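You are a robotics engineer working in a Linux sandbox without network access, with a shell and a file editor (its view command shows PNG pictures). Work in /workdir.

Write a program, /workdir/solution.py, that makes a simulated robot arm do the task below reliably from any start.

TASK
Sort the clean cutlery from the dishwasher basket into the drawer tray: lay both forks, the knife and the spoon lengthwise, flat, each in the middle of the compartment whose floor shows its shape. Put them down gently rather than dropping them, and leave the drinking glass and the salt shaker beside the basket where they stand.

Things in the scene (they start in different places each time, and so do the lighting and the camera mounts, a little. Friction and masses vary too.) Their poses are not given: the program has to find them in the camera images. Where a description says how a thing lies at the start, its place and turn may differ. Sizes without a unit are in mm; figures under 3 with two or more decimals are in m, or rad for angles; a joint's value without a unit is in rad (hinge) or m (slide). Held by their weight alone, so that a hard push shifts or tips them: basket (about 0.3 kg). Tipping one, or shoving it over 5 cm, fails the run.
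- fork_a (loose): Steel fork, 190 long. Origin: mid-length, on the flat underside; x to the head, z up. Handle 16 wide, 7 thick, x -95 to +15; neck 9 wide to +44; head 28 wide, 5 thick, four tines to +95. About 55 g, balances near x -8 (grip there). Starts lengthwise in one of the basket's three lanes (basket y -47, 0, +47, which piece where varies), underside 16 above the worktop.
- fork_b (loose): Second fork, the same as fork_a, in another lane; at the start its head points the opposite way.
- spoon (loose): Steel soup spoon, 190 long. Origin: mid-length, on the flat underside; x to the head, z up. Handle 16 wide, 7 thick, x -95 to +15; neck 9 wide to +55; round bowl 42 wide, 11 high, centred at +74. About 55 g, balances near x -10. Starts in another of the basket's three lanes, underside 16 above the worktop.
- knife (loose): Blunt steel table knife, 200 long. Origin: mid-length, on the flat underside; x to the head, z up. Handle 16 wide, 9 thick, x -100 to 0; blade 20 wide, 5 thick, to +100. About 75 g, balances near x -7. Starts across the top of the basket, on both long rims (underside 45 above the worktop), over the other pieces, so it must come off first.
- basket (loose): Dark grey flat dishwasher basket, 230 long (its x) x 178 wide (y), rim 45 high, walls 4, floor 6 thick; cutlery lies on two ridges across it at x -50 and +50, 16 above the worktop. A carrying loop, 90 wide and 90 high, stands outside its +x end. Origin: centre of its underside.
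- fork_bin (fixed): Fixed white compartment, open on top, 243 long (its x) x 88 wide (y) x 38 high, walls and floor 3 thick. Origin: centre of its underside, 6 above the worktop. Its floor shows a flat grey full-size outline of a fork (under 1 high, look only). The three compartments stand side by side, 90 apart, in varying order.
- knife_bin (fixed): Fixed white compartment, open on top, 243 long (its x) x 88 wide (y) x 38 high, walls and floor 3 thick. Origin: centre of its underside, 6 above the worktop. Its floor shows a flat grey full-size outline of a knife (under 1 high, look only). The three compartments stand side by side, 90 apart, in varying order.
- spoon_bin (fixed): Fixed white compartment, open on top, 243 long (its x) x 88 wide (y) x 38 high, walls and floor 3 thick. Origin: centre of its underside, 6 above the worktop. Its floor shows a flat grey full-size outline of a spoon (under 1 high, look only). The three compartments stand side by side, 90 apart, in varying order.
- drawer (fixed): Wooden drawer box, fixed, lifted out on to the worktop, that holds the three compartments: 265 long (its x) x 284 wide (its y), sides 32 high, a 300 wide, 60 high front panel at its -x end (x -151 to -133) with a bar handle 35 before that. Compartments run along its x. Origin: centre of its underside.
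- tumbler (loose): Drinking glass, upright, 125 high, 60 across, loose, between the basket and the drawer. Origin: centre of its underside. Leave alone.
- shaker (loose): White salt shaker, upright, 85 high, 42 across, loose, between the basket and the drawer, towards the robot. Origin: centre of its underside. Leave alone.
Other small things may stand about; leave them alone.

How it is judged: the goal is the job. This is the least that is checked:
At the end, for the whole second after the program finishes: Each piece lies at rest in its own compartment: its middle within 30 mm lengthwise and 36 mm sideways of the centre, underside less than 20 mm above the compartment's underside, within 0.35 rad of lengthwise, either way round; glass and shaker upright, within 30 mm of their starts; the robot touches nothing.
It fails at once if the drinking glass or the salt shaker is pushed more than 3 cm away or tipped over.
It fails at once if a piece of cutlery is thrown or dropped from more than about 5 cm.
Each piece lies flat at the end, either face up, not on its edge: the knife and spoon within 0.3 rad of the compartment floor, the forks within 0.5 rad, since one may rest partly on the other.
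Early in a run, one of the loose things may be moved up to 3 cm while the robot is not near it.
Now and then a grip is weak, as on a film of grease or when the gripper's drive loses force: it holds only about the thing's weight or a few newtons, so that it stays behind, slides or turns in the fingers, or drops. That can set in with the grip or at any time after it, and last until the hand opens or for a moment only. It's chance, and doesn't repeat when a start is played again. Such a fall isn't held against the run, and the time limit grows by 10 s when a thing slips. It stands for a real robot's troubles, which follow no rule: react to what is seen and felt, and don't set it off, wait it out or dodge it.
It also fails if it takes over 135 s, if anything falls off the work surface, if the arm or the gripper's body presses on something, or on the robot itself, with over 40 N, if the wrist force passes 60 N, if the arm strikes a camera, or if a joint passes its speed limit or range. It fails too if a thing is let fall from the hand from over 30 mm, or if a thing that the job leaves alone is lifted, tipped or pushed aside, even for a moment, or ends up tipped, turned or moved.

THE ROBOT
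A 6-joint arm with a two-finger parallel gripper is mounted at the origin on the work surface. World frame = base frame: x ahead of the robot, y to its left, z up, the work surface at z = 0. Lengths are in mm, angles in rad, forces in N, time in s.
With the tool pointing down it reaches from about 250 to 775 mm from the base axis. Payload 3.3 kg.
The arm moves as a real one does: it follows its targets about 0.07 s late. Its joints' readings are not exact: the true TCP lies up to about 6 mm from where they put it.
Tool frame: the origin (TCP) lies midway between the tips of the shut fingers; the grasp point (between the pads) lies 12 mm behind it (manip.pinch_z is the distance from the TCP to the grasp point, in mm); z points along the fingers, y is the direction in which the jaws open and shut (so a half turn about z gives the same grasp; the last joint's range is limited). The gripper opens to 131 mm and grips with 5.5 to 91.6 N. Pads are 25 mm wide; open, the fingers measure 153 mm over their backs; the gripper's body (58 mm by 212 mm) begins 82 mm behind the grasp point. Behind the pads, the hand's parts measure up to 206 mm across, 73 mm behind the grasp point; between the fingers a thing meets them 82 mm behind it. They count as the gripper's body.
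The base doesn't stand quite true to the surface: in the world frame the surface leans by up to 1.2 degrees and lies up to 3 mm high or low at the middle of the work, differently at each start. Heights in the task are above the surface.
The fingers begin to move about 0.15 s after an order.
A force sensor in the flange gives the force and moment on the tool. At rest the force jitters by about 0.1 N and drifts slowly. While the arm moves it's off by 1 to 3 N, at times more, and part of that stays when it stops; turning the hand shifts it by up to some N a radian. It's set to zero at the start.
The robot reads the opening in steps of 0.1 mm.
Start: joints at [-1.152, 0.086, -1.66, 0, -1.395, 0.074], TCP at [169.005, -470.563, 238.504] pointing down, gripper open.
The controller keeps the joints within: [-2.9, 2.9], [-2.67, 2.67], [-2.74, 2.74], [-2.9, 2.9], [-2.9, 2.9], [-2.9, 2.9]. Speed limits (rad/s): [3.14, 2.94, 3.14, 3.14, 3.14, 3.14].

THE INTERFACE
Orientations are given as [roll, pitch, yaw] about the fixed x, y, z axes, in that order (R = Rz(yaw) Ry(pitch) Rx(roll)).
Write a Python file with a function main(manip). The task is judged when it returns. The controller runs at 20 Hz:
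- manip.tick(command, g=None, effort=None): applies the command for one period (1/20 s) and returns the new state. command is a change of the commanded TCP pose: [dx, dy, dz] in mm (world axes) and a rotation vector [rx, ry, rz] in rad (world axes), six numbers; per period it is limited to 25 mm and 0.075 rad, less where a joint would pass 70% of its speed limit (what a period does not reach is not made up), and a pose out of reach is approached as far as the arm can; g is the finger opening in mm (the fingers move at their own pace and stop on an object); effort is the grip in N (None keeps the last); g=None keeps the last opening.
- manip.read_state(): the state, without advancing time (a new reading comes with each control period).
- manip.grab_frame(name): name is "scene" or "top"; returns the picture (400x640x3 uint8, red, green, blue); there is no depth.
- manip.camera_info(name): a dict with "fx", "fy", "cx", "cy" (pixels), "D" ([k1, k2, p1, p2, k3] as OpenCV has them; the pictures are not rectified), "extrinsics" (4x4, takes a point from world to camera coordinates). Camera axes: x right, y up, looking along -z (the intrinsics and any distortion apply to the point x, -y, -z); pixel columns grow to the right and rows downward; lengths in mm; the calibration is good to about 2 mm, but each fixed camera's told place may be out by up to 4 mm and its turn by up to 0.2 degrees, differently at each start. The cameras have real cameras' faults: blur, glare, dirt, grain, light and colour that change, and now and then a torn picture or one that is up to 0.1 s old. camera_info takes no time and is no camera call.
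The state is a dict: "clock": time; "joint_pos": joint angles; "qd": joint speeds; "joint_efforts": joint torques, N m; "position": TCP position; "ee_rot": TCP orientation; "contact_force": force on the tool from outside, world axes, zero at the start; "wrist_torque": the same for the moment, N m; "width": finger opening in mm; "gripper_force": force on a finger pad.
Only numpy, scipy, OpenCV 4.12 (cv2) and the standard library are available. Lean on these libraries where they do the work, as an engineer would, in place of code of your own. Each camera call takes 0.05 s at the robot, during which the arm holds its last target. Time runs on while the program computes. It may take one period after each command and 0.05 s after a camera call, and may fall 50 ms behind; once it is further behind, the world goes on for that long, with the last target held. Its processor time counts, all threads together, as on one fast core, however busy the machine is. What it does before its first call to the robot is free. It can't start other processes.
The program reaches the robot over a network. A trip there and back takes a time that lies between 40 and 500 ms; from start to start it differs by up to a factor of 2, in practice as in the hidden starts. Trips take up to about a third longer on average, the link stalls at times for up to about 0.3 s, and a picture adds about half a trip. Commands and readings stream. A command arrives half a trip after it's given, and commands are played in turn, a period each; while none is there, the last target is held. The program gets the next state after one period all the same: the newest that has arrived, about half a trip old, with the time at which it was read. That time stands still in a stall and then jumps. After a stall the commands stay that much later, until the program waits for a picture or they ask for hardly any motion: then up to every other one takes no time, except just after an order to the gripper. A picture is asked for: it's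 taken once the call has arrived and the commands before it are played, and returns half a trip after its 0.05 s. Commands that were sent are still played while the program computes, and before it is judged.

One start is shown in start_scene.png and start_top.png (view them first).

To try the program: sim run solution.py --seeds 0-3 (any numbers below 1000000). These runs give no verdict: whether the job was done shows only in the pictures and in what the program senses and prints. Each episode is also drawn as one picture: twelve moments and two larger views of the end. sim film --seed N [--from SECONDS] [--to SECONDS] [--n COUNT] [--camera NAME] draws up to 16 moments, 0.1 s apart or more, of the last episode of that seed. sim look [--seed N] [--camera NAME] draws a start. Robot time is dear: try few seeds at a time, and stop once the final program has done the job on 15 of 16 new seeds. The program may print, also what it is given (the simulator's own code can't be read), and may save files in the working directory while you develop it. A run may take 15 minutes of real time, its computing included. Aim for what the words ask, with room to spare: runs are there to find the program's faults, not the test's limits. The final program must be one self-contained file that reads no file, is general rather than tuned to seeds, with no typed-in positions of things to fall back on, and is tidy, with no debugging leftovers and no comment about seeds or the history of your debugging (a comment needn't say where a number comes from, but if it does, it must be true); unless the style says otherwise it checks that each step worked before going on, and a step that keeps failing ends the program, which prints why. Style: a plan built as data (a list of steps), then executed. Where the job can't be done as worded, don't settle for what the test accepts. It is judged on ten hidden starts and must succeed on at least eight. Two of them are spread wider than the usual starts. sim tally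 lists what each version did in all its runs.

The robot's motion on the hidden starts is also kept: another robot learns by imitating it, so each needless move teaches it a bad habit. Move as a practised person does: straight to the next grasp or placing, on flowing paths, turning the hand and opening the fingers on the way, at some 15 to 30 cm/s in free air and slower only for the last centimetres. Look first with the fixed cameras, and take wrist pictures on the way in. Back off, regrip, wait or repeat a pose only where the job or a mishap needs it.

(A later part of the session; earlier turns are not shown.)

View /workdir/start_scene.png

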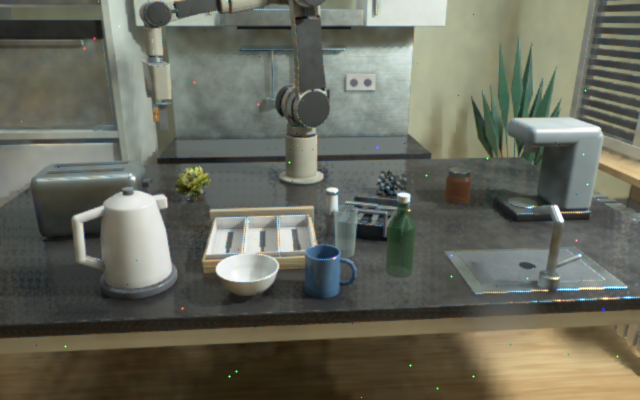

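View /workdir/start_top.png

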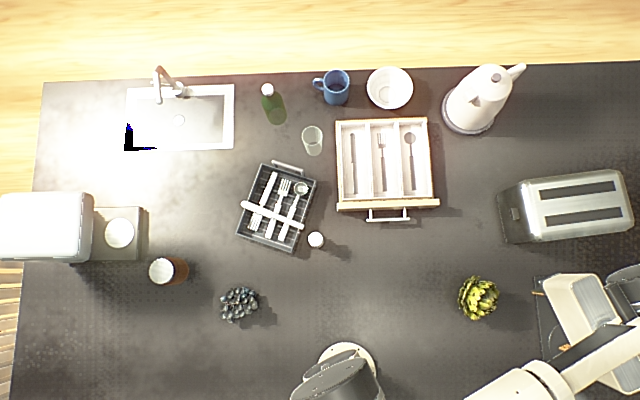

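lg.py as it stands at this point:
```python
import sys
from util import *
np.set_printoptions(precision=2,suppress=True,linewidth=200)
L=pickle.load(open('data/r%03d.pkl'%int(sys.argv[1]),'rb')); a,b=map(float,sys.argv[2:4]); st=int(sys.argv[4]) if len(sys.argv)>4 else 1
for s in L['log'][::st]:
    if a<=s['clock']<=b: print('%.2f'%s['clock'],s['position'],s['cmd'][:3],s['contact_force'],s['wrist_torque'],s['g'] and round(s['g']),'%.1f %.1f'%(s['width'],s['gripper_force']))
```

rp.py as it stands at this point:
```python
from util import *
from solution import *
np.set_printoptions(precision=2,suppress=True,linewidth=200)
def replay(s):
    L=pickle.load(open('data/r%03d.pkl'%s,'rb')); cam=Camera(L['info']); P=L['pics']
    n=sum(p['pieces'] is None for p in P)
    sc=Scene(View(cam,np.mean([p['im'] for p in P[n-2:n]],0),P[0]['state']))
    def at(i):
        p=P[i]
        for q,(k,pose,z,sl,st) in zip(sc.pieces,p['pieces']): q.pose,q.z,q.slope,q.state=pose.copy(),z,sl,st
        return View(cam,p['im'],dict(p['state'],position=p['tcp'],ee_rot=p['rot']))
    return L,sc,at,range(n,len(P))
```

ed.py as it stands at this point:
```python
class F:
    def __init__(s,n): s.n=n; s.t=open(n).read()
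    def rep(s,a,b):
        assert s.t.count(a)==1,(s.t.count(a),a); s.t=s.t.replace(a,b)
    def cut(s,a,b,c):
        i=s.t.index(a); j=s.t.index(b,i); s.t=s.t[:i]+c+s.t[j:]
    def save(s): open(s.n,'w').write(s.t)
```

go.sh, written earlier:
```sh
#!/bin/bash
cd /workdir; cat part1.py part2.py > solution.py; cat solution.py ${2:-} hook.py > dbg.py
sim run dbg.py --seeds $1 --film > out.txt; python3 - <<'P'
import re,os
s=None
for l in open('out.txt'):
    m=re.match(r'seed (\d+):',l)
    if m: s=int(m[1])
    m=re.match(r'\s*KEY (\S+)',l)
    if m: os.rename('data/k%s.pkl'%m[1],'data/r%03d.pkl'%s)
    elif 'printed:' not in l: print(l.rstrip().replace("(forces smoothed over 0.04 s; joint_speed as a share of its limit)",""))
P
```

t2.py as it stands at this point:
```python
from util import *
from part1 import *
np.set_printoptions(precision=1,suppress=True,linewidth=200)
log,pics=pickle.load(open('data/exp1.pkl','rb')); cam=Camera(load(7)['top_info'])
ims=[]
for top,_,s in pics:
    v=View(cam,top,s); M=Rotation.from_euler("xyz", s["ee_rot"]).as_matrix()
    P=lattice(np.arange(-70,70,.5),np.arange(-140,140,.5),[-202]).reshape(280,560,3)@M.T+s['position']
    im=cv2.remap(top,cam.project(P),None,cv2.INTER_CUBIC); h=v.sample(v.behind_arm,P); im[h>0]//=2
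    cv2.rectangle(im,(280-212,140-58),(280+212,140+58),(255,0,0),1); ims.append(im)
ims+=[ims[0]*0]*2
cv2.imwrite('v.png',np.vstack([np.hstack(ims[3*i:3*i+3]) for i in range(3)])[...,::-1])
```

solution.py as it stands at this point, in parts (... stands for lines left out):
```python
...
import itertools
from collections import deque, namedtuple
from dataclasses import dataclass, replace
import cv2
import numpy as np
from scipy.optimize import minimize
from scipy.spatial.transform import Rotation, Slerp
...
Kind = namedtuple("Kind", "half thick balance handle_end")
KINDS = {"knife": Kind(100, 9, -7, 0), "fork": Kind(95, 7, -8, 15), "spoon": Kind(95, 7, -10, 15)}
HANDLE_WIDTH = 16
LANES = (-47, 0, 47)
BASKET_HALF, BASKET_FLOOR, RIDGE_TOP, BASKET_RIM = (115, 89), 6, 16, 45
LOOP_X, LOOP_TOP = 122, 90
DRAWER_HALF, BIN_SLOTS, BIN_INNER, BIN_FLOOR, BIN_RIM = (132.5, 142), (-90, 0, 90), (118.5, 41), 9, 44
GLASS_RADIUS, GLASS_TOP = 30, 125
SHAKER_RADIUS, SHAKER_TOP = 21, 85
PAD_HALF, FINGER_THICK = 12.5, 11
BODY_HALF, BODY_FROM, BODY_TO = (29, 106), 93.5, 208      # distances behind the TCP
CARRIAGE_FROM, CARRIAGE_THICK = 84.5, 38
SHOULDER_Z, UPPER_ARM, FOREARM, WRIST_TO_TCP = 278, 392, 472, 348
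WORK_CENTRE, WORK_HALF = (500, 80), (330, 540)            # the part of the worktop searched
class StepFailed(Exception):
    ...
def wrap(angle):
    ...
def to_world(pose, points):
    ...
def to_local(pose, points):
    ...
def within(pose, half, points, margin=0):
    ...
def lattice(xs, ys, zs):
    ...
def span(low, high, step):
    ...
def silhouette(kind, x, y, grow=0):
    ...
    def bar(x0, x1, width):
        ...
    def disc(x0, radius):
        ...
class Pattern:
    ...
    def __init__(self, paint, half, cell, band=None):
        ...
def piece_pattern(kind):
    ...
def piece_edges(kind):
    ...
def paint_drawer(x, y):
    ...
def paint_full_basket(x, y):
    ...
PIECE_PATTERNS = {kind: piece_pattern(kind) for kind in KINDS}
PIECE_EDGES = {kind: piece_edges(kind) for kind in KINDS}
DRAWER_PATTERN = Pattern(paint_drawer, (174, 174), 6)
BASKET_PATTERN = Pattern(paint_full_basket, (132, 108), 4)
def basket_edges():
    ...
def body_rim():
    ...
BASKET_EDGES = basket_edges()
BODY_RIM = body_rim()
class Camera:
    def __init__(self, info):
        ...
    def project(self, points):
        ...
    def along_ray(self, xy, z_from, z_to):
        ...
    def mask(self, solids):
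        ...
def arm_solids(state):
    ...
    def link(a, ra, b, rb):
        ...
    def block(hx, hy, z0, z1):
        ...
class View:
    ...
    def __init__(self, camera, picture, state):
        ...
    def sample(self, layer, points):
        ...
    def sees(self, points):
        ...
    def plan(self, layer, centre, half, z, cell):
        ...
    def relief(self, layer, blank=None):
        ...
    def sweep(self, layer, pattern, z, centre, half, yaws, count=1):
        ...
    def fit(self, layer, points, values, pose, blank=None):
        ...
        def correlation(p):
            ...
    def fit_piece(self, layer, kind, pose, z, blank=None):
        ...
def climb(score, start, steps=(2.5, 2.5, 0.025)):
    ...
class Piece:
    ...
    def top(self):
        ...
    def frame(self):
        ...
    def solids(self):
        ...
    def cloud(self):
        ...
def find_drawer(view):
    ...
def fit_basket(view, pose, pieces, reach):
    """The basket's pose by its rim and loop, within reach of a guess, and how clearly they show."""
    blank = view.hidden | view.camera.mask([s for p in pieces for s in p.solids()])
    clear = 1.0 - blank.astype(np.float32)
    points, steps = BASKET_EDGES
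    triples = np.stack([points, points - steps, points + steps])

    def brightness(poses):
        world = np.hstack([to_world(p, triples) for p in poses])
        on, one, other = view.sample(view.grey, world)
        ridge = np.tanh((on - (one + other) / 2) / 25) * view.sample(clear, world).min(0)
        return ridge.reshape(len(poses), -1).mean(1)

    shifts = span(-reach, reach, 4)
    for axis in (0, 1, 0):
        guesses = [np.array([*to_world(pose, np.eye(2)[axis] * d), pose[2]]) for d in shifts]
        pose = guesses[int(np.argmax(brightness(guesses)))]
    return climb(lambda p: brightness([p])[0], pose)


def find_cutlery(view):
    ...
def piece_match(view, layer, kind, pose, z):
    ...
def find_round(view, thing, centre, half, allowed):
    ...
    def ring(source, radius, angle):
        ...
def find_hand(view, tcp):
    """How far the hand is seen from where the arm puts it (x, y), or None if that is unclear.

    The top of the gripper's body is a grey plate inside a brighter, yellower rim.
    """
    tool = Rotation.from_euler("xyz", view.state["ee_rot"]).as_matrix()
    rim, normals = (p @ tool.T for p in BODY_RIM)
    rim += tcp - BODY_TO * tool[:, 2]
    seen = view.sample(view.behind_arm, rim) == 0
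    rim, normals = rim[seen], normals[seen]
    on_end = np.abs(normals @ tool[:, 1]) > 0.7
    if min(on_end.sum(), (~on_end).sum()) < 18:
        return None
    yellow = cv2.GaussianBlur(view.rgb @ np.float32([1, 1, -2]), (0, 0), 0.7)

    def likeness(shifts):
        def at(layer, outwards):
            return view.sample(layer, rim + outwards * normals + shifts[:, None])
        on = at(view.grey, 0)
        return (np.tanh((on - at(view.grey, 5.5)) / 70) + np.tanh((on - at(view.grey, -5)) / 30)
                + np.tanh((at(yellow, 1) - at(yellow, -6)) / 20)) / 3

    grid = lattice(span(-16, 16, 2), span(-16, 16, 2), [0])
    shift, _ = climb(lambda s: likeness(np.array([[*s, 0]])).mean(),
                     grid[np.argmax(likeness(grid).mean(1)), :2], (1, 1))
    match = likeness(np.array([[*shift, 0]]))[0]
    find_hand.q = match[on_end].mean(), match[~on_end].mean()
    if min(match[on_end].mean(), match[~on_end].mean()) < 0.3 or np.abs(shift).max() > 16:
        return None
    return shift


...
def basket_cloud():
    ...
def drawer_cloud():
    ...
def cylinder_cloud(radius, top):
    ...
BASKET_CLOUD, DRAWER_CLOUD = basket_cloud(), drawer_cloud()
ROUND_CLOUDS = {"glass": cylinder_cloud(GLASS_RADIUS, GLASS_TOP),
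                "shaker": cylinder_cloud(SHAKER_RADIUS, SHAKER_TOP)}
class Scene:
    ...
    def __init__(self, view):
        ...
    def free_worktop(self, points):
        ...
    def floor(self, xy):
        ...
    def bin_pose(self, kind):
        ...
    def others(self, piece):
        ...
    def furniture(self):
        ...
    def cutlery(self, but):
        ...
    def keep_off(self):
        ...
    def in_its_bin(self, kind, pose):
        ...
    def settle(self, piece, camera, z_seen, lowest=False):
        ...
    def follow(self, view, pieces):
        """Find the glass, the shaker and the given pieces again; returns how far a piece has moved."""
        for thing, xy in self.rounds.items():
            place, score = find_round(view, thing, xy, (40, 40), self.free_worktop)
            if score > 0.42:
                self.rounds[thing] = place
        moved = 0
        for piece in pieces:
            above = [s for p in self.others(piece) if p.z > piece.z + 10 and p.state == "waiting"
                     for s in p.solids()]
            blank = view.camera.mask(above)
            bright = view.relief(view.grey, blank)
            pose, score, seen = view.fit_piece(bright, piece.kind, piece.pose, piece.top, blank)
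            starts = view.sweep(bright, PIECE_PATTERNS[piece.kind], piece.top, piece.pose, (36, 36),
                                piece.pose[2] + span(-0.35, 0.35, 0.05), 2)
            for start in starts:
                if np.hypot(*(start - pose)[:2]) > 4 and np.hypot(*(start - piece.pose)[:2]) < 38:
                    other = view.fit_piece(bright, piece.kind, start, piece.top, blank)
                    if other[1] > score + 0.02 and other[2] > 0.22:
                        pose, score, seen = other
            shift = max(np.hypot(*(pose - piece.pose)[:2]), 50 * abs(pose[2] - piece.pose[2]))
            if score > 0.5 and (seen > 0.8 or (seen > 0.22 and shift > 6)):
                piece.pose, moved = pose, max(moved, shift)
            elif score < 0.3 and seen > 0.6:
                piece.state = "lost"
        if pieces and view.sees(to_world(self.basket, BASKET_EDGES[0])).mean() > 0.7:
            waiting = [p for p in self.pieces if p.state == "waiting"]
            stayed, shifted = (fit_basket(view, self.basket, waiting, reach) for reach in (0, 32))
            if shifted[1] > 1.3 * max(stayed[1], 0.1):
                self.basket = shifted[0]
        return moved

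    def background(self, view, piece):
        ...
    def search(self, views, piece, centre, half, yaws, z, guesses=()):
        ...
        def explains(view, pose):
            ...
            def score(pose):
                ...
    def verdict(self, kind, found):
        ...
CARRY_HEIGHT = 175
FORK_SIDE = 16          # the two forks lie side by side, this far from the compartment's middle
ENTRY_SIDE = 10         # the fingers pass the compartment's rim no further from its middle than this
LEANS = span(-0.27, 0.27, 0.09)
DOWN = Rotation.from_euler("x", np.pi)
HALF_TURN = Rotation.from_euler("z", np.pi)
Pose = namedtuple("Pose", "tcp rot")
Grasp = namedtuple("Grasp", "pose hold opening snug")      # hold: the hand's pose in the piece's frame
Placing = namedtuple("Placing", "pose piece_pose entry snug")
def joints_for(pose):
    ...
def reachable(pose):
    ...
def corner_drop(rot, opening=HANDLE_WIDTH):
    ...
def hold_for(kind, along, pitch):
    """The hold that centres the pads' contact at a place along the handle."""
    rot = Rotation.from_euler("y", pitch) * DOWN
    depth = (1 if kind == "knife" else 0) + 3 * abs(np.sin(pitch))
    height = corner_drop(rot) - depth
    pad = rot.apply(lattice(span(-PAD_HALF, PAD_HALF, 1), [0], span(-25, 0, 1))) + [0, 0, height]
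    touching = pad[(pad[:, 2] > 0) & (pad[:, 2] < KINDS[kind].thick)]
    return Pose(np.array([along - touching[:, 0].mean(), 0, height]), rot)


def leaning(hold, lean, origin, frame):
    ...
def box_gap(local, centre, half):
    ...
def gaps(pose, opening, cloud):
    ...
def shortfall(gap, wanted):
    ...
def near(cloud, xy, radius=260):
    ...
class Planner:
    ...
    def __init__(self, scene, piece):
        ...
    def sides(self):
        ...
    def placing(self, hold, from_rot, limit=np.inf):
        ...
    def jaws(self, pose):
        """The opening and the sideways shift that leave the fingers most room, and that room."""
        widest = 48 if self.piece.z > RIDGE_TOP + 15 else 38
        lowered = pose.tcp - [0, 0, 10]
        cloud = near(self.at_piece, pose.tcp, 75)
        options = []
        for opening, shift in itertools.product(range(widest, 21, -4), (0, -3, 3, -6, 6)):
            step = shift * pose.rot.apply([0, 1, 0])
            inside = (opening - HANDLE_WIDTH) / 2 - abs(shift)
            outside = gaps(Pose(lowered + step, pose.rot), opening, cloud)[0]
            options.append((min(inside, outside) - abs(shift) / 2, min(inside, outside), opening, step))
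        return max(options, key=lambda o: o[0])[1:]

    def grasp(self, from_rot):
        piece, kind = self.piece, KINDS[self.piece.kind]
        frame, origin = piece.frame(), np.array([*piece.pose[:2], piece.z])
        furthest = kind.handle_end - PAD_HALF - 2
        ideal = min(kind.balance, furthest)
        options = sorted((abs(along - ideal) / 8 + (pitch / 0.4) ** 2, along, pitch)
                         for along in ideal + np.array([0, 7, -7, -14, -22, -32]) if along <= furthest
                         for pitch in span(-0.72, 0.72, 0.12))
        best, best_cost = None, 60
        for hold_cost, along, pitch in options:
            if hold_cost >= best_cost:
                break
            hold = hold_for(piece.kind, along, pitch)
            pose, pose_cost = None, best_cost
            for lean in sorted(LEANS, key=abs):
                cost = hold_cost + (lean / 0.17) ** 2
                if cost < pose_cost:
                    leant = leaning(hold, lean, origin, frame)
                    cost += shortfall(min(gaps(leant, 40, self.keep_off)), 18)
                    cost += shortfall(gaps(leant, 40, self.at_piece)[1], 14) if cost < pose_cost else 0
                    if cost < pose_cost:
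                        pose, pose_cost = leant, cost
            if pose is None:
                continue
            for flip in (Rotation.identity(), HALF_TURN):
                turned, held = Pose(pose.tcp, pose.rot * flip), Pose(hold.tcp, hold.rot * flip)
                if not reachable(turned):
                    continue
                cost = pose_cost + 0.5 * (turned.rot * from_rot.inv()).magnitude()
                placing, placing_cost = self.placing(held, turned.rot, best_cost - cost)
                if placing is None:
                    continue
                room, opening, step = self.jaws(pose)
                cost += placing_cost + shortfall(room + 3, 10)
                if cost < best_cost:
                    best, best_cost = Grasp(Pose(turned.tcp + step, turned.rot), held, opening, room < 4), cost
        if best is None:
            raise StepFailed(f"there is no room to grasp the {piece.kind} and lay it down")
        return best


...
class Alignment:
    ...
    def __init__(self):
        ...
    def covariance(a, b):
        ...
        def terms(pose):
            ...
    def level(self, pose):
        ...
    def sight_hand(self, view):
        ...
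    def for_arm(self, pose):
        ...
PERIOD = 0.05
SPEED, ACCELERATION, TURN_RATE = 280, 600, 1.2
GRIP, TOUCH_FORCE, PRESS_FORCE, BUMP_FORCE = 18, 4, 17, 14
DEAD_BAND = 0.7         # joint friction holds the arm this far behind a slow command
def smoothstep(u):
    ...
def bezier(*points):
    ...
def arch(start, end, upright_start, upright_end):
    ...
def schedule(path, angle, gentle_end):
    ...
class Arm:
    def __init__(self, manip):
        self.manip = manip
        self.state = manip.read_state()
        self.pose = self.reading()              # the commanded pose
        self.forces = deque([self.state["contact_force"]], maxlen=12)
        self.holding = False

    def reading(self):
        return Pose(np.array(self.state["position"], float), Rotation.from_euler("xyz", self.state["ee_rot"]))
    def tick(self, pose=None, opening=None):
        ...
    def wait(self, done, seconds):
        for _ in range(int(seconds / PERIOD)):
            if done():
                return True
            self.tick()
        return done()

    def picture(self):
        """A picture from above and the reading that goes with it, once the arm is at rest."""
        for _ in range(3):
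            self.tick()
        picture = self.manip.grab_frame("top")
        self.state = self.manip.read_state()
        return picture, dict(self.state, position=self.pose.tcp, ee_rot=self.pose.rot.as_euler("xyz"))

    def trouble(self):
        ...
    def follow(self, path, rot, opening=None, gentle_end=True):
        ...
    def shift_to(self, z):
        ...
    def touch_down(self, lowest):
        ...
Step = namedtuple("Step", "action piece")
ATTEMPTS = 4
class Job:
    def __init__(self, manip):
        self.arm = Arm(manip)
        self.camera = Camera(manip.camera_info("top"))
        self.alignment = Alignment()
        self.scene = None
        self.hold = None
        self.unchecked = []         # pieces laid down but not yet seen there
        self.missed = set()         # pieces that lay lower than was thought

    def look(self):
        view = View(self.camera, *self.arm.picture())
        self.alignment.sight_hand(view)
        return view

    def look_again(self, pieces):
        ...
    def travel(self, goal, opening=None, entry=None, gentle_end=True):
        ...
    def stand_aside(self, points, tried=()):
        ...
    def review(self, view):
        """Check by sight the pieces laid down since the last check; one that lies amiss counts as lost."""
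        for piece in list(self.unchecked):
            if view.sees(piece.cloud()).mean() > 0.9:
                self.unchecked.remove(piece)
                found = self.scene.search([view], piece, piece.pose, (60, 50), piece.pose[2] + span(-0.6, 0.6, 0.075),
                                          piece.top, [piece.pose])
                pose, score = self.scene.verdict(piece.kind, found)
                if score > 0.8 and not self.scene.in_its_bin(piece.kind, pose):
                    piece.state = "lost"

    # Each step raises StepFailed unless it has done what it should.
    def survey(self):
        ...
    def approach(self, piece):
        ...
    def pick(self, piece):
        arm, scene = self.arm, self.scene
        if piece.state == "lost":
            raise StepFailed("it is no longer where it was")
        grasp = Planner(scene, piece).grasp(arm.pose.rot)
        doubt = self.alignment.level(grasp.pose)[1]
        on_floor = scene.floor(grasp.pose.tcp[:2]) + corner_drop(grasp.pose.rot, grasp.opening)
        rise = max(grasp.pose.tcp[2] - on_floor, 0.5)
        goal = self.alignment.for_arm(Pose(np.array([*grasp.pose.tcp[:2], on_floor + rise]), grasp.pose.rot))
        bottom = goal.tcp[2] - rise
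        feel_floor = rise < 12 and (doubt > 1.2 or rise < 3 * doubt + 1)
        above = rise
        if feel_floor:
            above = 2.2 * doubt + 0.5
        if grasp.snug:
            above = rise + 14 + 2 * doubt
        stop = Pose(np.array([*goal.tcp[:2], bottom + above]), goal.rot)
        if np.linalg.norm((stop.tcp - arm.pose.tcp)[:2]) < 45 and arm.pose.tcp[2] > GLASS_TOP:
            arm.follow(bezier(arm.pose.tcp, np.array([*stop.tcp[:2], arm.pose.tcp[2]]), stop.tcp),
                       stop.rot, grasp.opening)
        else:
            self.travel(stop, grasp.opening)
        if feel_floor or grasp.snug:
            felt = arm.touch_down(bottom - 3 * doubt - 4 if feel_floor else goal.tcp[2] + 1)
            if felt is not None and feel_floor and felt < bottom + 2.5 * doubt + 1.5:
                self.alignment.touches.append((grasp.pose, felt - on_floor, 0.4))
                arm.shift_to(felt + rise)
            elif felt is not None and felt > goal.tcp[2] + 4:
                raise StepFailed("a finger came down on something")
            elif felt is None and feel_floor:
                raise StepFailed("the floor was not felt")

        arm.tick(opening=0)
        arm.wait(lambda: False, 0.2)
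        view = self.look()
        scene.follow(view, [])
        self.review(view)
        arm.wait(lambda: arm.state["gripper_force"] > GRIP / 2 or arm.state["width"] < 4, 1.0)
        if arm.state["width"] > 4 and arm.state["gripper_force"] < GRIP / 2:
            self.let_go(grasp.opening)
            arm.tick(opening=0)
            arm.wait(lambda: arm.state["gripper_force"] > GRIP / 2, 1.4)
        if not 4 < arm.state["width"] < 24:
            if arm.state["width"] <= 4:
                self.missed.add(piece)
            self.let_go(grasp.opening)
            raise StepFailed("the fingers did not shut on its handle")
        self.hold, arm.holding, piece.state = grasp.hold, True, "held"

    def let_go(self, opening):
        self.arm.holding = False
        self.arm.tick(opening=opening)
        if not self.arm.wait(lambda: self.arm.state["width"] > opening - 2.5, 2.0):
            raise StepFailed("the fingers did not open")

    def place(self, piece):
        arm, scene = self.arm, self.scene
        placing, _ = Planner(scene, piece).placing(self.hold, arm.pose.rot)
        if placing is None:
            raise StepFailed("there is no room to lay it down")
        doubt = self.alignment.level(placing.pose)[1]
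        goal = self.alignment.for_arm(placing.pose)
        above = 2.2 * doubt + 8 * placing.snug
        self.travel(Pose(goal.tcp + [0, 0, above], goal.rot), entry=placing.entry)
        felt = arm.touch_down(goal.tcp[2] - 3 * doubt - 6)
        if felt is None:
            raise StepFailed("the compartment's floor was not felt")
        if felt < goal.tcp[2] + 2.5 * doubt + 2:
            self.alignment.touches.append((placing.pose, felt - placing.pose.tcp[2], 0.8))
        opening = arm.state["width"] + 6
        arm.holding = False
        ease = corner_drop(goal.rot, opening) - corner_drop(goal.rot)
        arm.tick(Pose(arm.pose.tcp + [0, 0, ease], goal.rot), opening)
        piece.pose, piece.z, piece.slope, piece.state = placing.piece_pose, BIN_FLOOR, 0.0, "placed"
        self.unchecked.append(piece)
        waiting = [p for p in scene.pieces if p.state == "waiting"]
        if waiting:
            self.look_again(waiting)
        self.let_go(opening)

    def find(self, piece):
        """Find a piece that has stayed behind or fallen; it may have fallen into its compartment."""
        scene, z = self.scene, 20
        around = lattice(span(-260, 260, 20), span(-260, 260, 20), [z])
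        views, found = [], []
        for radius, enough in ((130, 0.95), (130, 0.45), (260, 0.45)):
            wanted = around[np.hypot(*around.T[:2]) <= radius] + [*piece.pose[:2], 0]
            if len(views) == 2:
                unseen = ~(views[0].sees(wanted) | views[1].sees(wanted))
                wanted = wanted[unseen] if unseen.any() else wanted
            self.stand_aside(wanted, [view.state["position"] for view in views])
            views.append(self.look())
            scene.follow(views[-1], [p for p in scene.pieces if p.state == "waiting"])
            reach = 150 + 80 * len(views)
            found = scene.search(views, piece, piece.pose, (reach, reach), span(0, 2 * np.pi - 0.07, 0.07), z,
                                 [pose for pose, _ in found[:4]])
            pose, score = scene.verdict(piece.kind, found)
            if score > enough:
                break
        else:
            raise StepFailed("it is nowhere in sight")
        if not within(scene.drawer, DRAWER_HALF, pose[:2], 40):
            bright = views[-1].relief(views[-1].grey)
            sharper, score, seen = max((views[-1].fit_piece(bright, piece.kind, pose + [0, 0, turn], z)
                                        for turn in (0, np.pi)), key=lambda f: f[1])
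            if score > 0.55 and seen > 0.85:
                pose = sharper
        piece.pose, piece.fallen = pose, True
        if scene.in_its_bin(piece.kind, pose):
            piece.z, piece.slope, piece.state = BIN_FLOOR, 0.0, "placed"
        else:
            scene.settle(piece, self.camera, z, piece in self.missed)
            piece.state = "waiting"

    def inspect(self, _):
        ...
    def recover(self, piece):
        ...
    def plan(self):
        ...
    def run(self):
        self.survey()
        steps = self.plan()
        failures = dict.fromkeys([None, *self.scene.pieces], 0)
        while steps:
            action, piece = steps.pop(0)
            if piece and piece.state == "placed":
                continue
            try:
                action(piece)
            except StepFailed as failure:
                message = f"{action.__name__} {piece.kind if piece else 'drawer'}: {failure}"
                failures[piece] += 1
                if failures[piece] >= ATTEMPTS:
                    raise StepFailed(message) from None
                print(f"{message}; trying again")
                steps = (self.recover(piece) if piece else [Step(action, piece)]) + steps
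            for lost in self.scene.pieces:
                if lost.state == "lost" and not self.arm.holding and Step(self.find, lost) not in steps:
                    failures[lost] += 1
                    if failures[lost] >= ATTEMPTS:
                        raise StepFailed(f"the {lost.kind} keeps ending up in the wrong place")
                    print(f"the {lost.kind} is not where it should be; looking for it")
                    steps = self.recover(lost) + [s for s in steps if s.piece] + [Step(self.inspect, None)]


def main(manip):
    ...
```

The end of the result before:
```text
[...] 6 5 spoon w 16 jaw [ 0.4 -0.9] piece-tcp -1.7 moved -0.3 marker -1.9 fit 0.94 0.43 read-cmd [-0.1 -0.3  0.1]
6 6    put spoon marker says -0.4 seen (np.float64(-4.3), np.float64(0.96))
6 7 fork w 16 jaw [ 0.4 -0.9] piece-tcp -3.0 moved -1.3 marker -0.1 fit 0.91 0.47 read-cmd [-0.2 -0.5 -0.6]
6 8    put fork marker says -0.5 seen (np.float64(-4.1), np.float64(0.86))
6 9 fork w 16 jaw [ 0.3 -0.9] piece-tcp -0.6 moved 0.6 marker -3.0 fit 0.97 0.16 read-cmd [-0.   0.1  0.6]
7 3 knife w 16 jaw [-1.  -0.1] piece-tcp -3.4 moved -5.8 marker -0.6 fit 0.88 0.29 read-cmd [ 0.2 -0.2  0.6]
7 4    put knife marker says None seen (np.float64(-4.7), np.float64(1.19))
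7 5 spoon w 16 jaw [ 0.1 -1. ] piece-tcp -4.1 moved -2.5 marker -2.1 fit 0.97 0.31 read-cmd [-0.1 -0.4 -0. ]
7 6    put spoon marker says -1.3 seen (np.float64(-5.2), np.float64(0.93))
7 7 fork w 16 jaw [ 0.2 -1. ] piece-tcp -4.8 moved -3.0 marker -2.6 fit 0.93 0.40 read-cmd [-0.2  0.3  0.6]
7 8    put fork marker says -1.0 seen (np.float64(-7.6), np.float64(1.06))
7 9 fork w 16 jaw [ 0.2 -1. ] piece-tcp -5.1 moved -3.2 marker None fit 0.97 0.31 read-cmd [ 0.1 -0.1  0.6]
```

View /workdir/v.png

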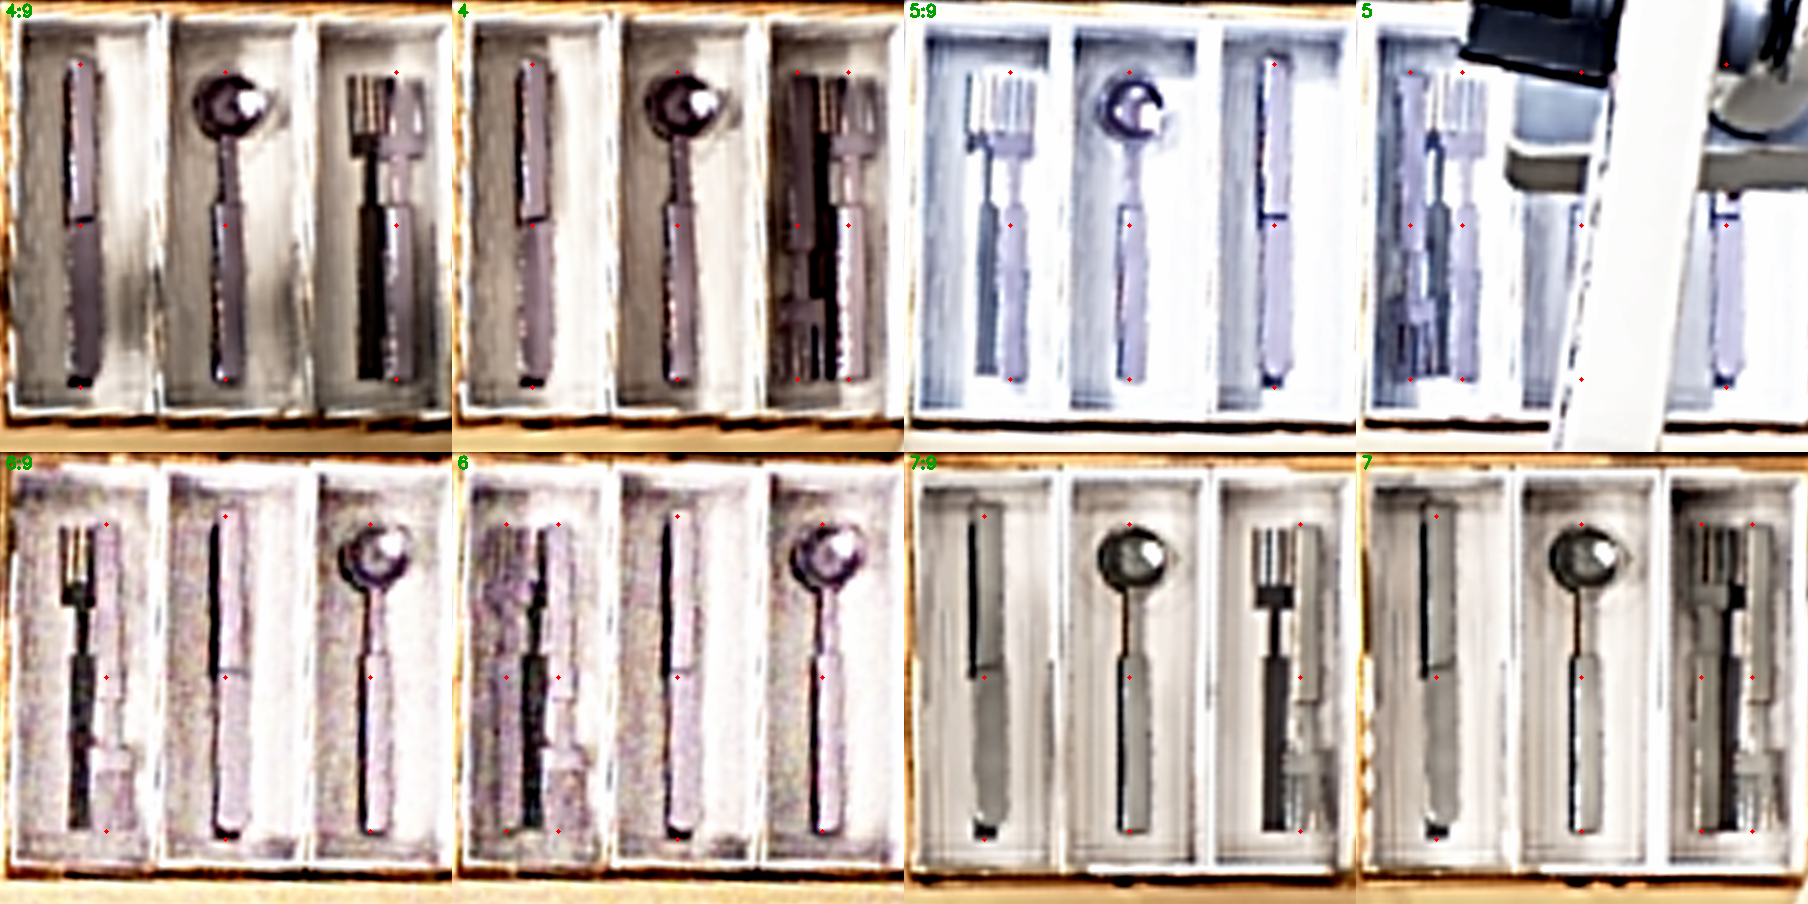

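```bash
cd /workdir; python3 lg.py 5 7.3 11.5 3
cat > t9.py <<'E'
import sys,time
from rp import *
np.set_printoptions(precision=1,suppress=True,linewidth=250)
rng=np.random.default_rng(0)
for s in map(int,sys.argv[1:]):
    L,sc,at,I=replay(s); b0=sc.basket.copy(); r0={k:v.copy() for k,v in sc.rounds.items()}
    iB=[i for i in I if L['pics'][i]['pieces'][0][4]=='placed'][0]
    for name,i,which in (('hover knife',I[0],[0]),('B one',iB,None),('B all',iB,[1,2,3])):
        errs=[]; be=[]; ge=[]
        for t in range(8):
            v=at(i); sc.basket=b0.copy(); a=rng.uniform(0,6.28); d=rng.uniform(12,30)*np.array([np.cos(a),np.sin(a),0])+[0,0,rng.uniform(-.12,.12)]
            W=which or [1+t%3]
            if name=='B one': d[:2]=to_world([0,0,b0[2]],[rng.choice([-1,1])*rng.uniform(5,25),rng.uniform(-22,22)]); d[2]*=.5
            true=[p.pose.copy() for p in sc.pieces]
            for k in W:
                p=sc.pieces[k]
                if name=='B all': p.pose=np.r_[to_world(b0+d,to_local(b0,p.pose[:2])),p.pose[2]+d[2]]
                else: p.pose=p.pose+d
            if name=='B all': sc.basket=b0+d
            sc.rounds={k:x+d[:2] for k,x in r0.items()}
            P=[sc.pieces[0]] if i==I[0] else sc.pieces[1:]
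            sc.follow(v,P)
            errs.append(max(np.hypot(*(p.pose-true[sc.pieces.index(p)])[:2])+(100 if p.state=='lost' else 0) for p in P)); be.append(np.hypot(*(sc.basket-b0)[:2])); ge.append(np.hypot(*(sc.rounds['glass']-r0['glass'])))
        print(s,name,np.array(errs),'basket',np.array(be).round(),'glass',np.array(ge).round())
E
python3 t9.py 0 1 2 3 4 5 6 7
```

```text
7.42 [491.03 258.51  45.99] [0. 0. 0.] [ 0.4  -0.43  0.09] [-0.04 -0.02 -0.03] None 48.0 0.0
8.24 [491.   258.49  44.53] [0. 0. 0.] [ 0.38 -0.2   0.41] [-0.04 -0.01 -0.02] None 16.0 6.4
8.38 [491.   258.49  44.52] [0. 0. 0.] [ 0.44 -0.34  0.1 ] [-0.04 -0.01 -0.01] None 16.0 6.4
8.53 [491.   258.49  44.53] [0. 0. 0.] [ 0.4  -0.11  0.4 ] [-0.03 -0.01 -0.02] None 16.0 6.4
8.68 [491.   258.49  44.53] [0. 0. 0.] [ 0.66 -0.09  0.32] [-0.04 -0.   -0.02] None 16.0 6.4
8.81 [491.   258.49  44.53] [0. 0. 0.] [ 0.55 -0.05  0.52] [-0.02 -0.02 -0.01] None 16.0 6.4
8.93 [490.98 258.47  44.44] [0. 0. 0.] [ 0.66 -0.17  0.77] [-0.02 -0.09 -0.02] None 16.0 6.4
9.03 [490.92 258.43  44.28] [0. 0. 0.] [ 0.86 -0.22  0.49] [-0.01 -0.08 -0.03] None 16.0 6.4
9.28 [490.91 258.43  44.26] [0. 0. 0.] [ 0.85 -0.07  0.54] [-0.   -0.1  -0.01] None 16.0 6.4
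9.40 [490.91 258.43  44.26] [0. 0. 0.] [ 0.94 -0.09  0.63] [-0.01 -0.08 -0.02] None 16.0 6.4
9.53 [490.91 258.43  44.26] [0. 0. 0.] [ 0.75 -0.06  0.81] [-0.01 -0.1  -0.01] None 16.0 6.4
9.74 [490.92 258.43  44.26] [0. 0. 0.] [ 0.86 -0.13  0.73] [-0.02 -0.08 -0.02] None 16.0 6.4
9.85 [490.9  258.43  44.25] [0. 0. 0.] [ 0.55 -0.11  0.37] [-0.02 -0.04 -0.02] None 30.5 0.0
10.04 [490.9  258.42  44.25] [0. 0. 0.] [ 0.41 -0.02  0.17] [-0.02 -0.03 -0.02] None 47.6 0.0
10.18 [490.9  258.42  44.25] [0. 0. 0.] [ 0.58 -0.27  0.23] [-0.03 -0.03 -0.02] None 48.0 0.0
10.32 [490.9  258.42  44.25] [0. 0. 0.] [0.73 0.02 0.11] [-0.01 -0.03 -0.02] None 48.0 0.0
10.49 [490.9  258.43  44.25] [0. 0. 0.] [ 0.38 -0.02  0.12] [-0.02 -0.03 -0.02] None 48.0 0.0
10.60 [490.9  258.42  44.25] [0. 0. 0.] [ 0.42 -0.12  0.09] [-0.03 -0.02 -0.02] None 48.0 0.0
10.78 [490.9  258.42  44.25] [0. 0. 0.] [ 0.49 -0.26  0.07] [-0.03 -0.02 -0.02] None 17.0 0.0
10.93 [490.9  258.43  44.25] [0.   0.   1.82] [ 0.23 -0.25  0.3 ] [-0.03 -0.02 -0.02] None 15.9 18.0
11.08 [490.9  258.43  44.25] [0.   0.   6.47] [ 0.64 -0.06  0.54] [-0.03 -0.03 -0.02] None 15.9 18.0
11.22 [490.9  258.43  44.25] [ 0.1  -0.91 10.89] [ 0.64 -0.13  0.28] [-0.02 -0.03 -0.02] None 15.9 18.0
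11.35 [490.9  258.43  44.25] [ 0.58 -5.38 12.57] [ 0.61 -0.1   0.5 ] [-0.02 -0.03 -0.02] None 15.9 18.0
0 hover knife [9.9 6.3 9.8 6.7 7.8 8.  8.  6.1] basket [0. 0. 0. 0. 0. 0. 0. 0.] glass [2. 1. 1. 1. 0. 1. 1. 1.]
0 B one [0.4 0.4 0.4 0.4 0.4 0.4 0.4 0.4] basket [0. 0. 0. 0. 0. 0. 0. 0.] glass [1. 1. 1. 2. 1. 1. 1. 1.]
0 B all [0.4 0.5 0.4 0.3 0.4 0.7 0.5 0.5] basket [ 0. 20.  0.  0.  0.  0.  0. 29.] glass [1. 1. 0. 1. 1. 1. 1. 2.]
1 hover knife [3.3 3.  4.3 3.7 3.  4.3 2.8 3.1] basket [0. 0. 0. 0. 0. 0. 0. 0.] glass [2. 0. 2. 1. 0. 1. 1. 2.]
1 B one [0.5 0.5 0.5 0.5 1.1 0.6 0.5 0.5] basket [0. 0. 0. 0. 0. 0. 0. 0.] glass [1. 1. 1. 1. 1. 1. 2. 0.]
1 B all [0.5 0.7 0.6 0.6 0.5 0.5 0.6 0.5] basket [ 1.  1.  1.  1. 15. 25.  1.  1.] glass [1. 0. 1. 1. 0. 1. 2. 1.]
2 hover knife [5.2 4.6 4.8 4.5 5.1 4.8 5.1 4.8] basket [0. 0. 0. 0. 0. 0. 0. 0.] glass [2. 1. 1. 1. 1. 1. 1. 1.]
2 B one [0.9 0.7 0.7 0.6 0.7 0.7 0.9 0.7] basket [0. 0. 0. 0. 0. 0. 0. 0.] glass [1. 0. 1. 1. 1. 1. 1. 1.]
2 B all [0.7 1.  0.7 0.8 0.7 0.8 0.8 0.7] basket [ 0.  0.  0.  0.  0. 19. 27. 27.] glass [1. 1. 1. 2. 1. 1. 1. 0.]
3 hover knife [3.9 4.3 3.8 4.5 4.5 2.9 4.4 4.2] basket [0. 0. 0. 0. 0. 0. 0. 0.] glass [1. 1. 1. 1. 0. 1. 0. 0.]
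3 B one [0.7 0.7 0.8 0.7 0.7 0.7 0.7 0.7] basket [0. 0. 0. 0. 0. 0. 0. 0.] glass [1. 2. 1. 0. 0. 1. 1. 1.]
3 B all [0.6 0.7 0.8 0.6 0.7 1.8 0.6 0.6] basket [13. 19.  0.  0.  0.  0.  0.  0.] glass [1. 1. 1. 1. 0. 1. 1. 1.]
4 hover knife [2.7 2.7 3.8 2.5 3.7 2.7 2.7 4.1] basket [0. 0. 0. 0. 0. 0. 0. 0.] glass [14. 16. 25. 21. 15. 27. 20. 27.]
4 B one [0.9 0.9 0.9 0.9 1.  0.9 0.9 1. ] basket [0. 0. 0. 0. 0. 0. 0. 0.] glass [1. 2. 0. 1. 1. 2. 1. 2.]
4 B all [1.  1.  1.1 1.  0.9 1.  0.9 1. ] basket [ 0.  1.  1.  0.  0.  0. 22. 15.] glass [1. 1. 0. 2. 1. 1. 0. 1.]
5 hover knife [3.5 3.4 2.3 3.6 3.1 3.6 3.2 2.8] basket [0. 0. 0. 0. 0. 0. 0. 0.] glass [0. 1. 1. 2. 1. 1. 1. 1.]
5 B one [0.6 0.6 0.6 0.5 0.6 0.6 0.5 0.6] basket [0. 0. 0. 0. 0. 0. 0. 0.] glass [1. 0. 1. 1. 1. 1. 2. 0.]
5 B all [0.5 0.5 0.6 0.5 0.5 0.5 0.5 0.6] basket [0. 1. 0. 0. 0. 0. 0. 0.] glass [0. 2. 1. 2. 1. 1. 1. 0.]
6 hover knife [1.7 1.1 4.7 1.6 0.9 3.6 1.7 1.9] basket [0. 0. 0. 0. 0. 0. 0. 0.] glass [1. 1. 2. 1. 1. 1. 2. 1.]
6 B one [1.  1.2 1.  1.  1.1 1.  1.  1.1] basket [0. 0. 0. 0. 0. 0. 0. 0.] glass [0. 1. 1. 1. 0. 1. 1. 1.]
6 B all [1.1 1.1 1.2 1.1 1.2 1.2 1.1 1.1] basket [ 0.  0.  0. 17.  0.  0.  0.  0.] glass [1. 1. 1. 1. 2. 1. 1. 2.]
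7 hover knife [2.5 2.9 2.8 2.7 2.4 2.8 3.  2.7] basket [0. 0. 0. 0. 0. 0. 0. 0.] glass [0. 1. 2. 1. 1. 1. 0. 1.]
7 B one [0.3 0.3 0.2 0.3 0.3 0.2 0.3 0.3] basket [0. 0. 0. 0. 0. 0. 0. 0.] glass [32. 10. 21. 23. 21. 20. 21. 22.]
7 B all [0.2 0.3 0.3 0.3 0.3 0.4 0.4 0.8] basket [21.  2. 14.  0.  0.  0.  0.  0.] glass [21. 28. 14. 17. 26. 21. 20. 30.]
```

```bash
cd /workdir; python3 - <<'E'
from ed import F
f=F('part1.py')
f.rep("93.5, 208 ","93.5, 205 ")
f.rep("    find_hand.q = match[on_end].mean(), match[~on_end].mean()\n","")
f.cut("    shifts = span(-reach, reach, 4)","    return climb(lambda p: bright",'''    for axis in (0, 1, 0):
        turns = span(-0.15, 0.15, 0.05) if reach and axis else [0]
        guesses = [np.array([*to_world(pose, np.eye(2)[axis] * shift), pose[2] + turn])
                   for shift in span(-reach, reach, 4) for turn in turns]
        pose = guesses[int(np.argmax(brightness(guesses)))]
''')
f.rep("    for axis in (0, 1, 0):\n","    for axis in (1, 0, 1):\n")
f.save()
f=F('part2.py')
f.rep('(1 if kind == "knife" else 0) + 3','(1 if kind == "knife" else 0.5) + 3')
f.rep('''        view = View(self.camera, *self.arm.picture())
        self.alignment.sight_hand(view)
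        return view
''','''        picture, state = self.arm.picture()
        self.alignment.sight_hand(View(self.camera, picture, state))
        seen_at = 2 * self.arm.pose.tcp - self.alignment.for_arm(self.arm.pose).tcp
        return View(self.camera, picture, dict(state, position=seen_at))
''')
f.cut("        arm.tick(opening=0)\n        arm.wait(lambda: False","    def place(self",'''        arm.tick(opening=0)
        view = self.look()
        scene.follow(view, [])
        self.review(view)
        if arm.grip() == "weak":
            arm.open(grasp.opening)
            arm.await_open()
            arm.tick(opening=0)
            arm.wait(lambda: arm.state["gripper_force"] > 2, 2)
        if arm.grip() == "empty":
            self.missed.add(piece)
        if not 4 < arm.state["width"] < 24:
            arm.open(grasp.opening)
            arm.await_open()
            raise StepFailed("the fingers did not shut on its handle")
        self.hold, arm.holding, piece.state = grasp.hold, True, "held"

''')
f.cut("        opening = arm.state[\"width\"] + 6","    def find(self",'''        opening = arm.state["width"] + 6
        ease = corner_drop(goal.rot, opening) - corner_drop(goal.rot)
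        arm.pose_lift = None
        arm.open(opening, lift=ease)
        piece.pose, piece.z, piece.slope, piece.state = placing.piece_pose, BIN_FLOOR, 0.0, "placed"
        self.unchecked.append(piece)
        waiting = [p for p in scene.pieces if p.state == "waiting"]
        if waiting:
            self.look_again(waiting)
        arm.await_open()

'''.replace("        arm.pose_lift = None\n",""))
f.rep('''    def picture(self):''','''    def grip(self):
        """Wait for the shutting fingers to stop, and tell what they feel: firm, weak or empty."""
        self.wait(lambda: self.state["gripper_force"] > 2 or self.state["width"] < 4, 2)
        self.wait(lambda: self.state["gripper_force"] > GRIP / 2 or self.state["width"] < 4, 0.2)
        if self.state["width"] < 4:
            return "empty"
        return "firm" if self.state["gripper_force"] > GRIP / 2 else "weak"

    def open(self, opening, lift=0):
        """Ease the fingers open, so that they do not flick what they hold."""
        start, self.shut_at, self.holding = self.pose, self.state["width"], False
        for share in (0.02, 0.05, 0.15, 0.5, 1):
            self.tick(Pose(start.tcp + [0, 0, share * lift], start.rot),
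                      self.shut_at + share ** 2 * (opening - self.shut_at) + 0.1)

    def await_open(self):
        if not self.wait(lambda: self.state["width"] > self.shut_at + 2, 2):
            raise StepFailed("the fingers did not open")

    def picture(self):''')
f.rep("        self.holding = False\n\n    def reading","        self.holding = False\n        self.shut_at = 0.0                      # the opening before the last release\n\n    def reading")
f.rep("above = 2.2 * doubt + 8 * placing.snug","unsure = any(p.fallen and p.kind == piece.kind for p in scene.pieces)\n        above = 2.2 * doubt + 8 * (placing.snug or unsure)")
f.rep('''                if score > 0.8 and not self.scene.in_its_bin(piece.kind, pose):
                    piece.state = "lost"
''','''                if score > 0.8 and not self.scene.in_its_bin(piece.kind, pose):
                    piece.fallen = True
                    self.amiss.append(piece)
''')
f.rep("since the last check; one that lies amiss counts as lost.","since the last check.")
f.rep("        self.missed = set() ","        self.amiss = []             # pieces seen to lie wrongly after that\n        self.missed = set() ")
f.rep('''            for lost in self.scene.pieces:
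                if lost.state == "lost" and not self.arm.holding and Step(self.find, lost) not in steps:
''','''            while self.amiss and not self.arm.holding:
                self.amiss.pop().state = "lost"
            for lost in self.scene.pieces:
                if lost.state == "lost" and not self.arm.holding and Step(self.find, lost) not in steps:
''')
f.rep("widest = 48 if self.piece.z > RIDGE_TOP + 15 else 38","widest = 50 if self.piece.fallen or self.piece.kind == \"knife\" else 38")
f.rep("held, opening, room < 4), cost","held, opening, room < needed), cost")
f.rep("        best, best_cost = None, 60\n","        needed = 10 if piece.fallen and within(self.scene.drawer, DRAWER_HALF, origin, 40) else 4\n        best, best_cost = None, 60\n")
f.rep('''                    if other[1] > score + 0.02''','''                    if other[1] > score + 0.02''')
f.save()
E
cat > inj.py <<'E'


_tick = Arm.tick
_inj = {}
def _t2(self, pose=None, opening=None):
    if 'rng' not in _inj:
        _inj['rng'] = r = np.random.default_rng(int(abs(self.manip.camera_info('top')['extrinsics'][2, 3]) * 1000) + 1)
        _inj.update(n=0, was=False, t=-1, plan={int(k): r.uniform(0.05, 1.0) for k in r.choice(5, 2, replace=False) + 1})
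    if self.holding and not _inj['was']:
        _inj['n'] += 1; _inj['y0'] = self.pose.tcp[1]
    _inj['was'] = self.holding
    f = _inj['plan'].get(_inj['n'])
    if f and self.holding and self.pose.tcp[2] > 100 and (_inj['y0'] - self.pose.tcp[1]) > f * (_inj['y0'] + 130) - 20:
        del _inj['plan'][_inj['n']]; _inj['t'] = 4; print('      INJECT drop at', self.pose.tcp)
    if _inj['t'] >= 0:
        opening = 24 if _inj['t'] > 0 else 0; _inj['t'] -= 1
    _tick(self, pose, opening)
Arm.tick = _t2
E
cat part1.py part2.py > solution.py
cat > t10.py <<'E'
from rp import *
log,pics=pickle.load(open('data/exp1.pkl','rb')); d=load(7); cam=Camera(d['top_info'])
sc=Scene(View(cam,np.mean(d['top'][:2],0),d['state'])); k=sc.pieces[0]; k.pose=sc.bin_pose('knife')+[0,0,np.pi]; k.z=9; k.state='placed'
for i in (4,5):
    v=View(cam,pics[i][0],pics[i][2]); f=sc.search([v],k,k.pose,(60,50),k.pose[2]+span(-.6,.6,.075),k.top,[k.pose])
    print([(to_local(k.pose,p[:2]).round(),round(s,2),sc.in_its_bin('knife',p)) for p,s in f])
E
python3 t10.py; python3 t9.py 0 1 2 3 | grep -v "B one"; ./go.sh 8-11 inj.py
```

```text
[(array([25.,  2.]), np.float64(0.97), False), (array([28.,  2.]), np.float64(0.97), False), (array([19.,  2.]), np.float64(0.96), True), (array([17.,  2.]), np.float64(0.96), True), (array([20.,  4.]), np.float64(0.9), True), (array([26., 32.]), np.float64(0.77), False), (array([23., -4.]), np.float64(0.76), False), (array([23., -3.]), np.float64(0.76), False), (array([20., -3.]), np.float64(0.75), True), (array([22., 32.]), np.float64(0.68), False)]
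[(array([26.,  1.]), np.float64(0.9), False), (array([19.,  2.]), np.float64(0.9), True), (array([18.,  2.]), np.float64(0.89), True), (array([21.,  1.]), np.float64(0.88), True), (array([23.,  4.]), np.float64(0.84), False), (array([23.,  4.]), np.float64(0.84), False), (array([29.,  4.]), np.float64(0.84), False), (array([19.,  4.]), np.float64(0.82), True), (array([33., 32.]), np.float64(0.69), False), (array([47., 31.]), np.float64(0.67), False)]
0 hover knife [9.9 6.3 9.8 6.7 7.8 8.  8.  6.1] basket [0. 0. 0. 0. 0. 0. 0. 0.] glass [2. 1. 1. 1. 0. 1. 1. 1.]
0 B all [0.5 0.4 0.4 0.5 0.4 0.4 0.4 0.3] basket [ 0.  0.  0.  0.  0. 19.  0.  0.] glass [1. 1. 0. 1. 1. 1. 1. 2.]
1 hover knife [3.3 3.  4.3 3.7 3.  4.3 2.8 3.1] basket [0. 0. 0. 0. 0. 0. 0. 0.] glass [2. 0. 2. 1. 0. 1. 1. 2.]
1 B all [0.4 0.5 0.6 0.6 0.5 0.5 0.6 0.5] basket [20.  1.  1.  1.  1. 24.  1.  1.] glass [1. 0. 2. 1. 0. 1. 2. 1.]
2 hover knife [5.2 4.6 4.8 4.5 5.1 4.8 5.1 4.8] basket [0. 0. 0. 0. 0. 0. 0. 0.] glass [2. 1. 1. 1. 1. 1. 1. 1.]
2 B all [0.7 1.  0.7 0.8 0.7 0.8 0.8 0.7] basket [ 0.  0. 26.  0.  0.  0.  0. 27.] glass [1. 1. 1. 2. 1. 1. 1. 0.]
3 hover knife [3.9 4.3 3.8 4.5 4.5 2.9 4.4 4.2] basket [0. 0. 0. 0. 0. 0. 0. 0.] glass [1. 1. 1. 1. 0. 1. 0. 0.]
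3 B all [0.6 0.7 0.8 0.6 0.7 1.8 0.6 0.6] basket [13.  0.  0.  0.  0.  0.  0.  0.] glass [1. 1. 1. 1. 0. 1. 1. 1.]
seed 8: ran (75.08 s, 2.62 s of it while the program computed)
  peaks : {'wrist_N': 24.22, 'joint_speed': 0.38}
      1.7 grasp knife tcp [496. 392.  44.] along -14 tilt 0.00 open 50 snug 0
      6.5 grasp knife tcp [496. 392.  44.] along -14 tilt 0.00 open 50 snug 0
     15.3   touch 9.3 in 2.9s w 15.7
     16.5 grasp spoon tcp [449.8 439.7  15.5] along -10 tilt 0.00 open 34 snug 0
     24.8   touch 3.3 in 4.3s w 34.0
          INJECT drop at [547.4 -52.9 173.4]
    place spoon: it slipped from the fingers; trying again
     35.1 found spoon [ 566.4 -125.4] yaw 12.21 z 9 slope 0.00 placed
     35.1 grasp fork tcp [511.2 361.7  15.5] along -8 tilt 0.00 open 34 snug 0
     44.8   touch 7.1 in 1.6s w 15.7
     45.9 grasp fork tcp [465.8 395.3  15.5] along -8 tilt 0.00 open 38 snug 0
          INJECT drop at [539.4 108.8 175. ]
    place fork: it slipped from the fingers; trying again
     56.2 found fork [612.6  37.6] yaw 5.98 z 0 slope 0.00 waiting
     56.2 grasp fork tcp [604.9  40.   -0.5] along -8 tilt 0.00 open 34 snug 1
     63.6   touch -3.1 in 5.1s w 34.0
     70.1   touch 6.2 in 3.1s w 15.7
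    All four pieces are in the drawer.
    levels -228:0.3 440:-2.7 -64:-1.9 40:-3.1 -31:-2.8
    hand 392:[3.8 1.9] 390:[3.2 1.9] -230:[ 3.3 -2.2] 438:[2.2 0.8] -330:[ 1.9 -3.4] -330:[ 1.7 -4. ] 361:[2.2 1.7] -64:[ 1.9 -4.9] 394:[2.9 1.5] -218:[ 2.3 -2.7] 41:[ 2.4 -0.4] -162:[ 2.4 -1.9]
seed 9: ran (66.23 s, 5.45 s of it while the program computed)
  peaks : {'wrist_N': 20.87, 'joint_speed': 0.45}
      1.7 grasp knife tcp [559.7 143.7  44. ] along -14 tilt 0.00 open 50 snug 0
      5.8 grasp knife tcp [559.7 143.7  44. ] along -14 tilt 0.00 open 50 snug 0
     14.4   touch 9.5 in 2.9s w 15.6
     15.7 grasp spoon tcp [525.2 174.   15.5] along -10 tilt 0.00 open 34 snug 0
     22.9   touch 3.7 in 4.4s w 33.9
     30.6   touch 6.9 in 2.9s w 15.9
     31.8 grasp fork tcp [522.1 125.6  17.8] along -10 tilt -0.24 open 34 snug 0
          INJECT drop at [513.3 123.2 100.8]
    place fork: it slipped from the fingers; trying again
     42.2 found fork [ 699.5 -152.5] yaw 1.64 z 44 slope 0.00 waiting
     43.0 grasp fork tcp [ 699.6 -153.5   43.5] along -1 tilt 0.00 open 50 snug 1
     49.7   touch None in 4.0s w 50.0
    pick fork: the fingers did not shut on its handle; trying again
    find fork: it is nowhere in sight; trying again
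    Stopped: find fork: it is nowhere in sight
    levels -50:0.5 174:-4.8 -232:-2.1
    hand 144:[8.9 2. ] 142:[9.3 2.2] 172:[6.2 4.2] 123:[6.4 3.2] -330:[6.4 2.1] -215:[6.7 2.7]
seed 10: ran (38.38 s, 1.63 s of it while the program computed)
  peaks : {'wrist_N': 18.7, 'joint_speed': 0.5}
      1.2 grasp knife tcp [541.7 198.5  44. ] along -14 tilt 0.00 open 50 snug 0
      5.4 grasp knife tcp [541.7 198.5  44. ] along -14 tilt 0.00 open 50 snug 0
          INJECT drop at [517.6  -4.7 175. ]
    place knife: it slipped from the fingers; trying again
     12.9 found knife [500.5 -51. ] yaw 9.30 z 9 slope 0.00 waiting
     13.0 grasp knife tcp [513.3 -58.7   9.1] along -14 tilt 0.12 open 50 snug 1
     21.1   touch 9.0 in 5.9s w 50.0
    pick knife: the fingers did not shut on its handle; trying again
     25.2 found knife [499.2 -58.7] yaw 3.06 z 9 slope 0.00 waiting
     25.2 grasp knife tcp [513.4 -62.9   8. ] along -14 tilt 0.00 open 50 snug 0
     28.2   touch 7.9 in 1.0s w 50.0
    pick knife: the fingers did not shut on its handle; trying again
     32.4 found knife [499.3 -60.4] yaw 9.36 z 9 slope 0.00 waiting
     32.4 grasp knife tcp [513.6 -64.3   8. ] along -14 tilt 0.00 open 50 snug 0
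     35.4   touch 7.9 in 0.9s w 50.0
    Stopped: pick knife: the fingers did not shut on its handle
    levels -59:-1.5 -63:-1.1 -64:-1.1
    hand 199:[3.2 0.2] 198:[ 4.  -0.2] -330:[ 1.  -1.7] -273:[ 0.5 -1. ] -273:[ 0.8 -1.2] -63:[ 2.6 -0.5]
seed 11: stopped at 17.82 s: the force at the wrist passed 60 N (17.82 s, 0.79 s of it while the program computed)
  peaks : {'wrist_N': 67.72, 'joint_speed': 0.4}
      1.4 grasp knife tcp [603.8 173.2  44. ] along -14 tilt 0.00 open 50 snug 0
      5.4 grasp knife tcp [603.8 173.2  44. ] along -14 tilt 0.00 open 50 snug 0
     13.5   touch 10.8 in 2.7s w 15.6
     14.5 grasp spoon tcp [546.4 181.3  17.8] along -8 tilt 0.24 open 34 snug 0
    levels -276:1.8
    hand -276:[-0.  -2.8]
seed 8 drawn, picture: /workdir/pics/film_40_8.png
seed 9 drawn, picture: /workdir/pics/film_40_9.png
seed 10 drawn, picture: /workdir/pics/film_40_10.png
seed 11 drawn, picture: /workdir/pics/film_40_11.png
4 run
```

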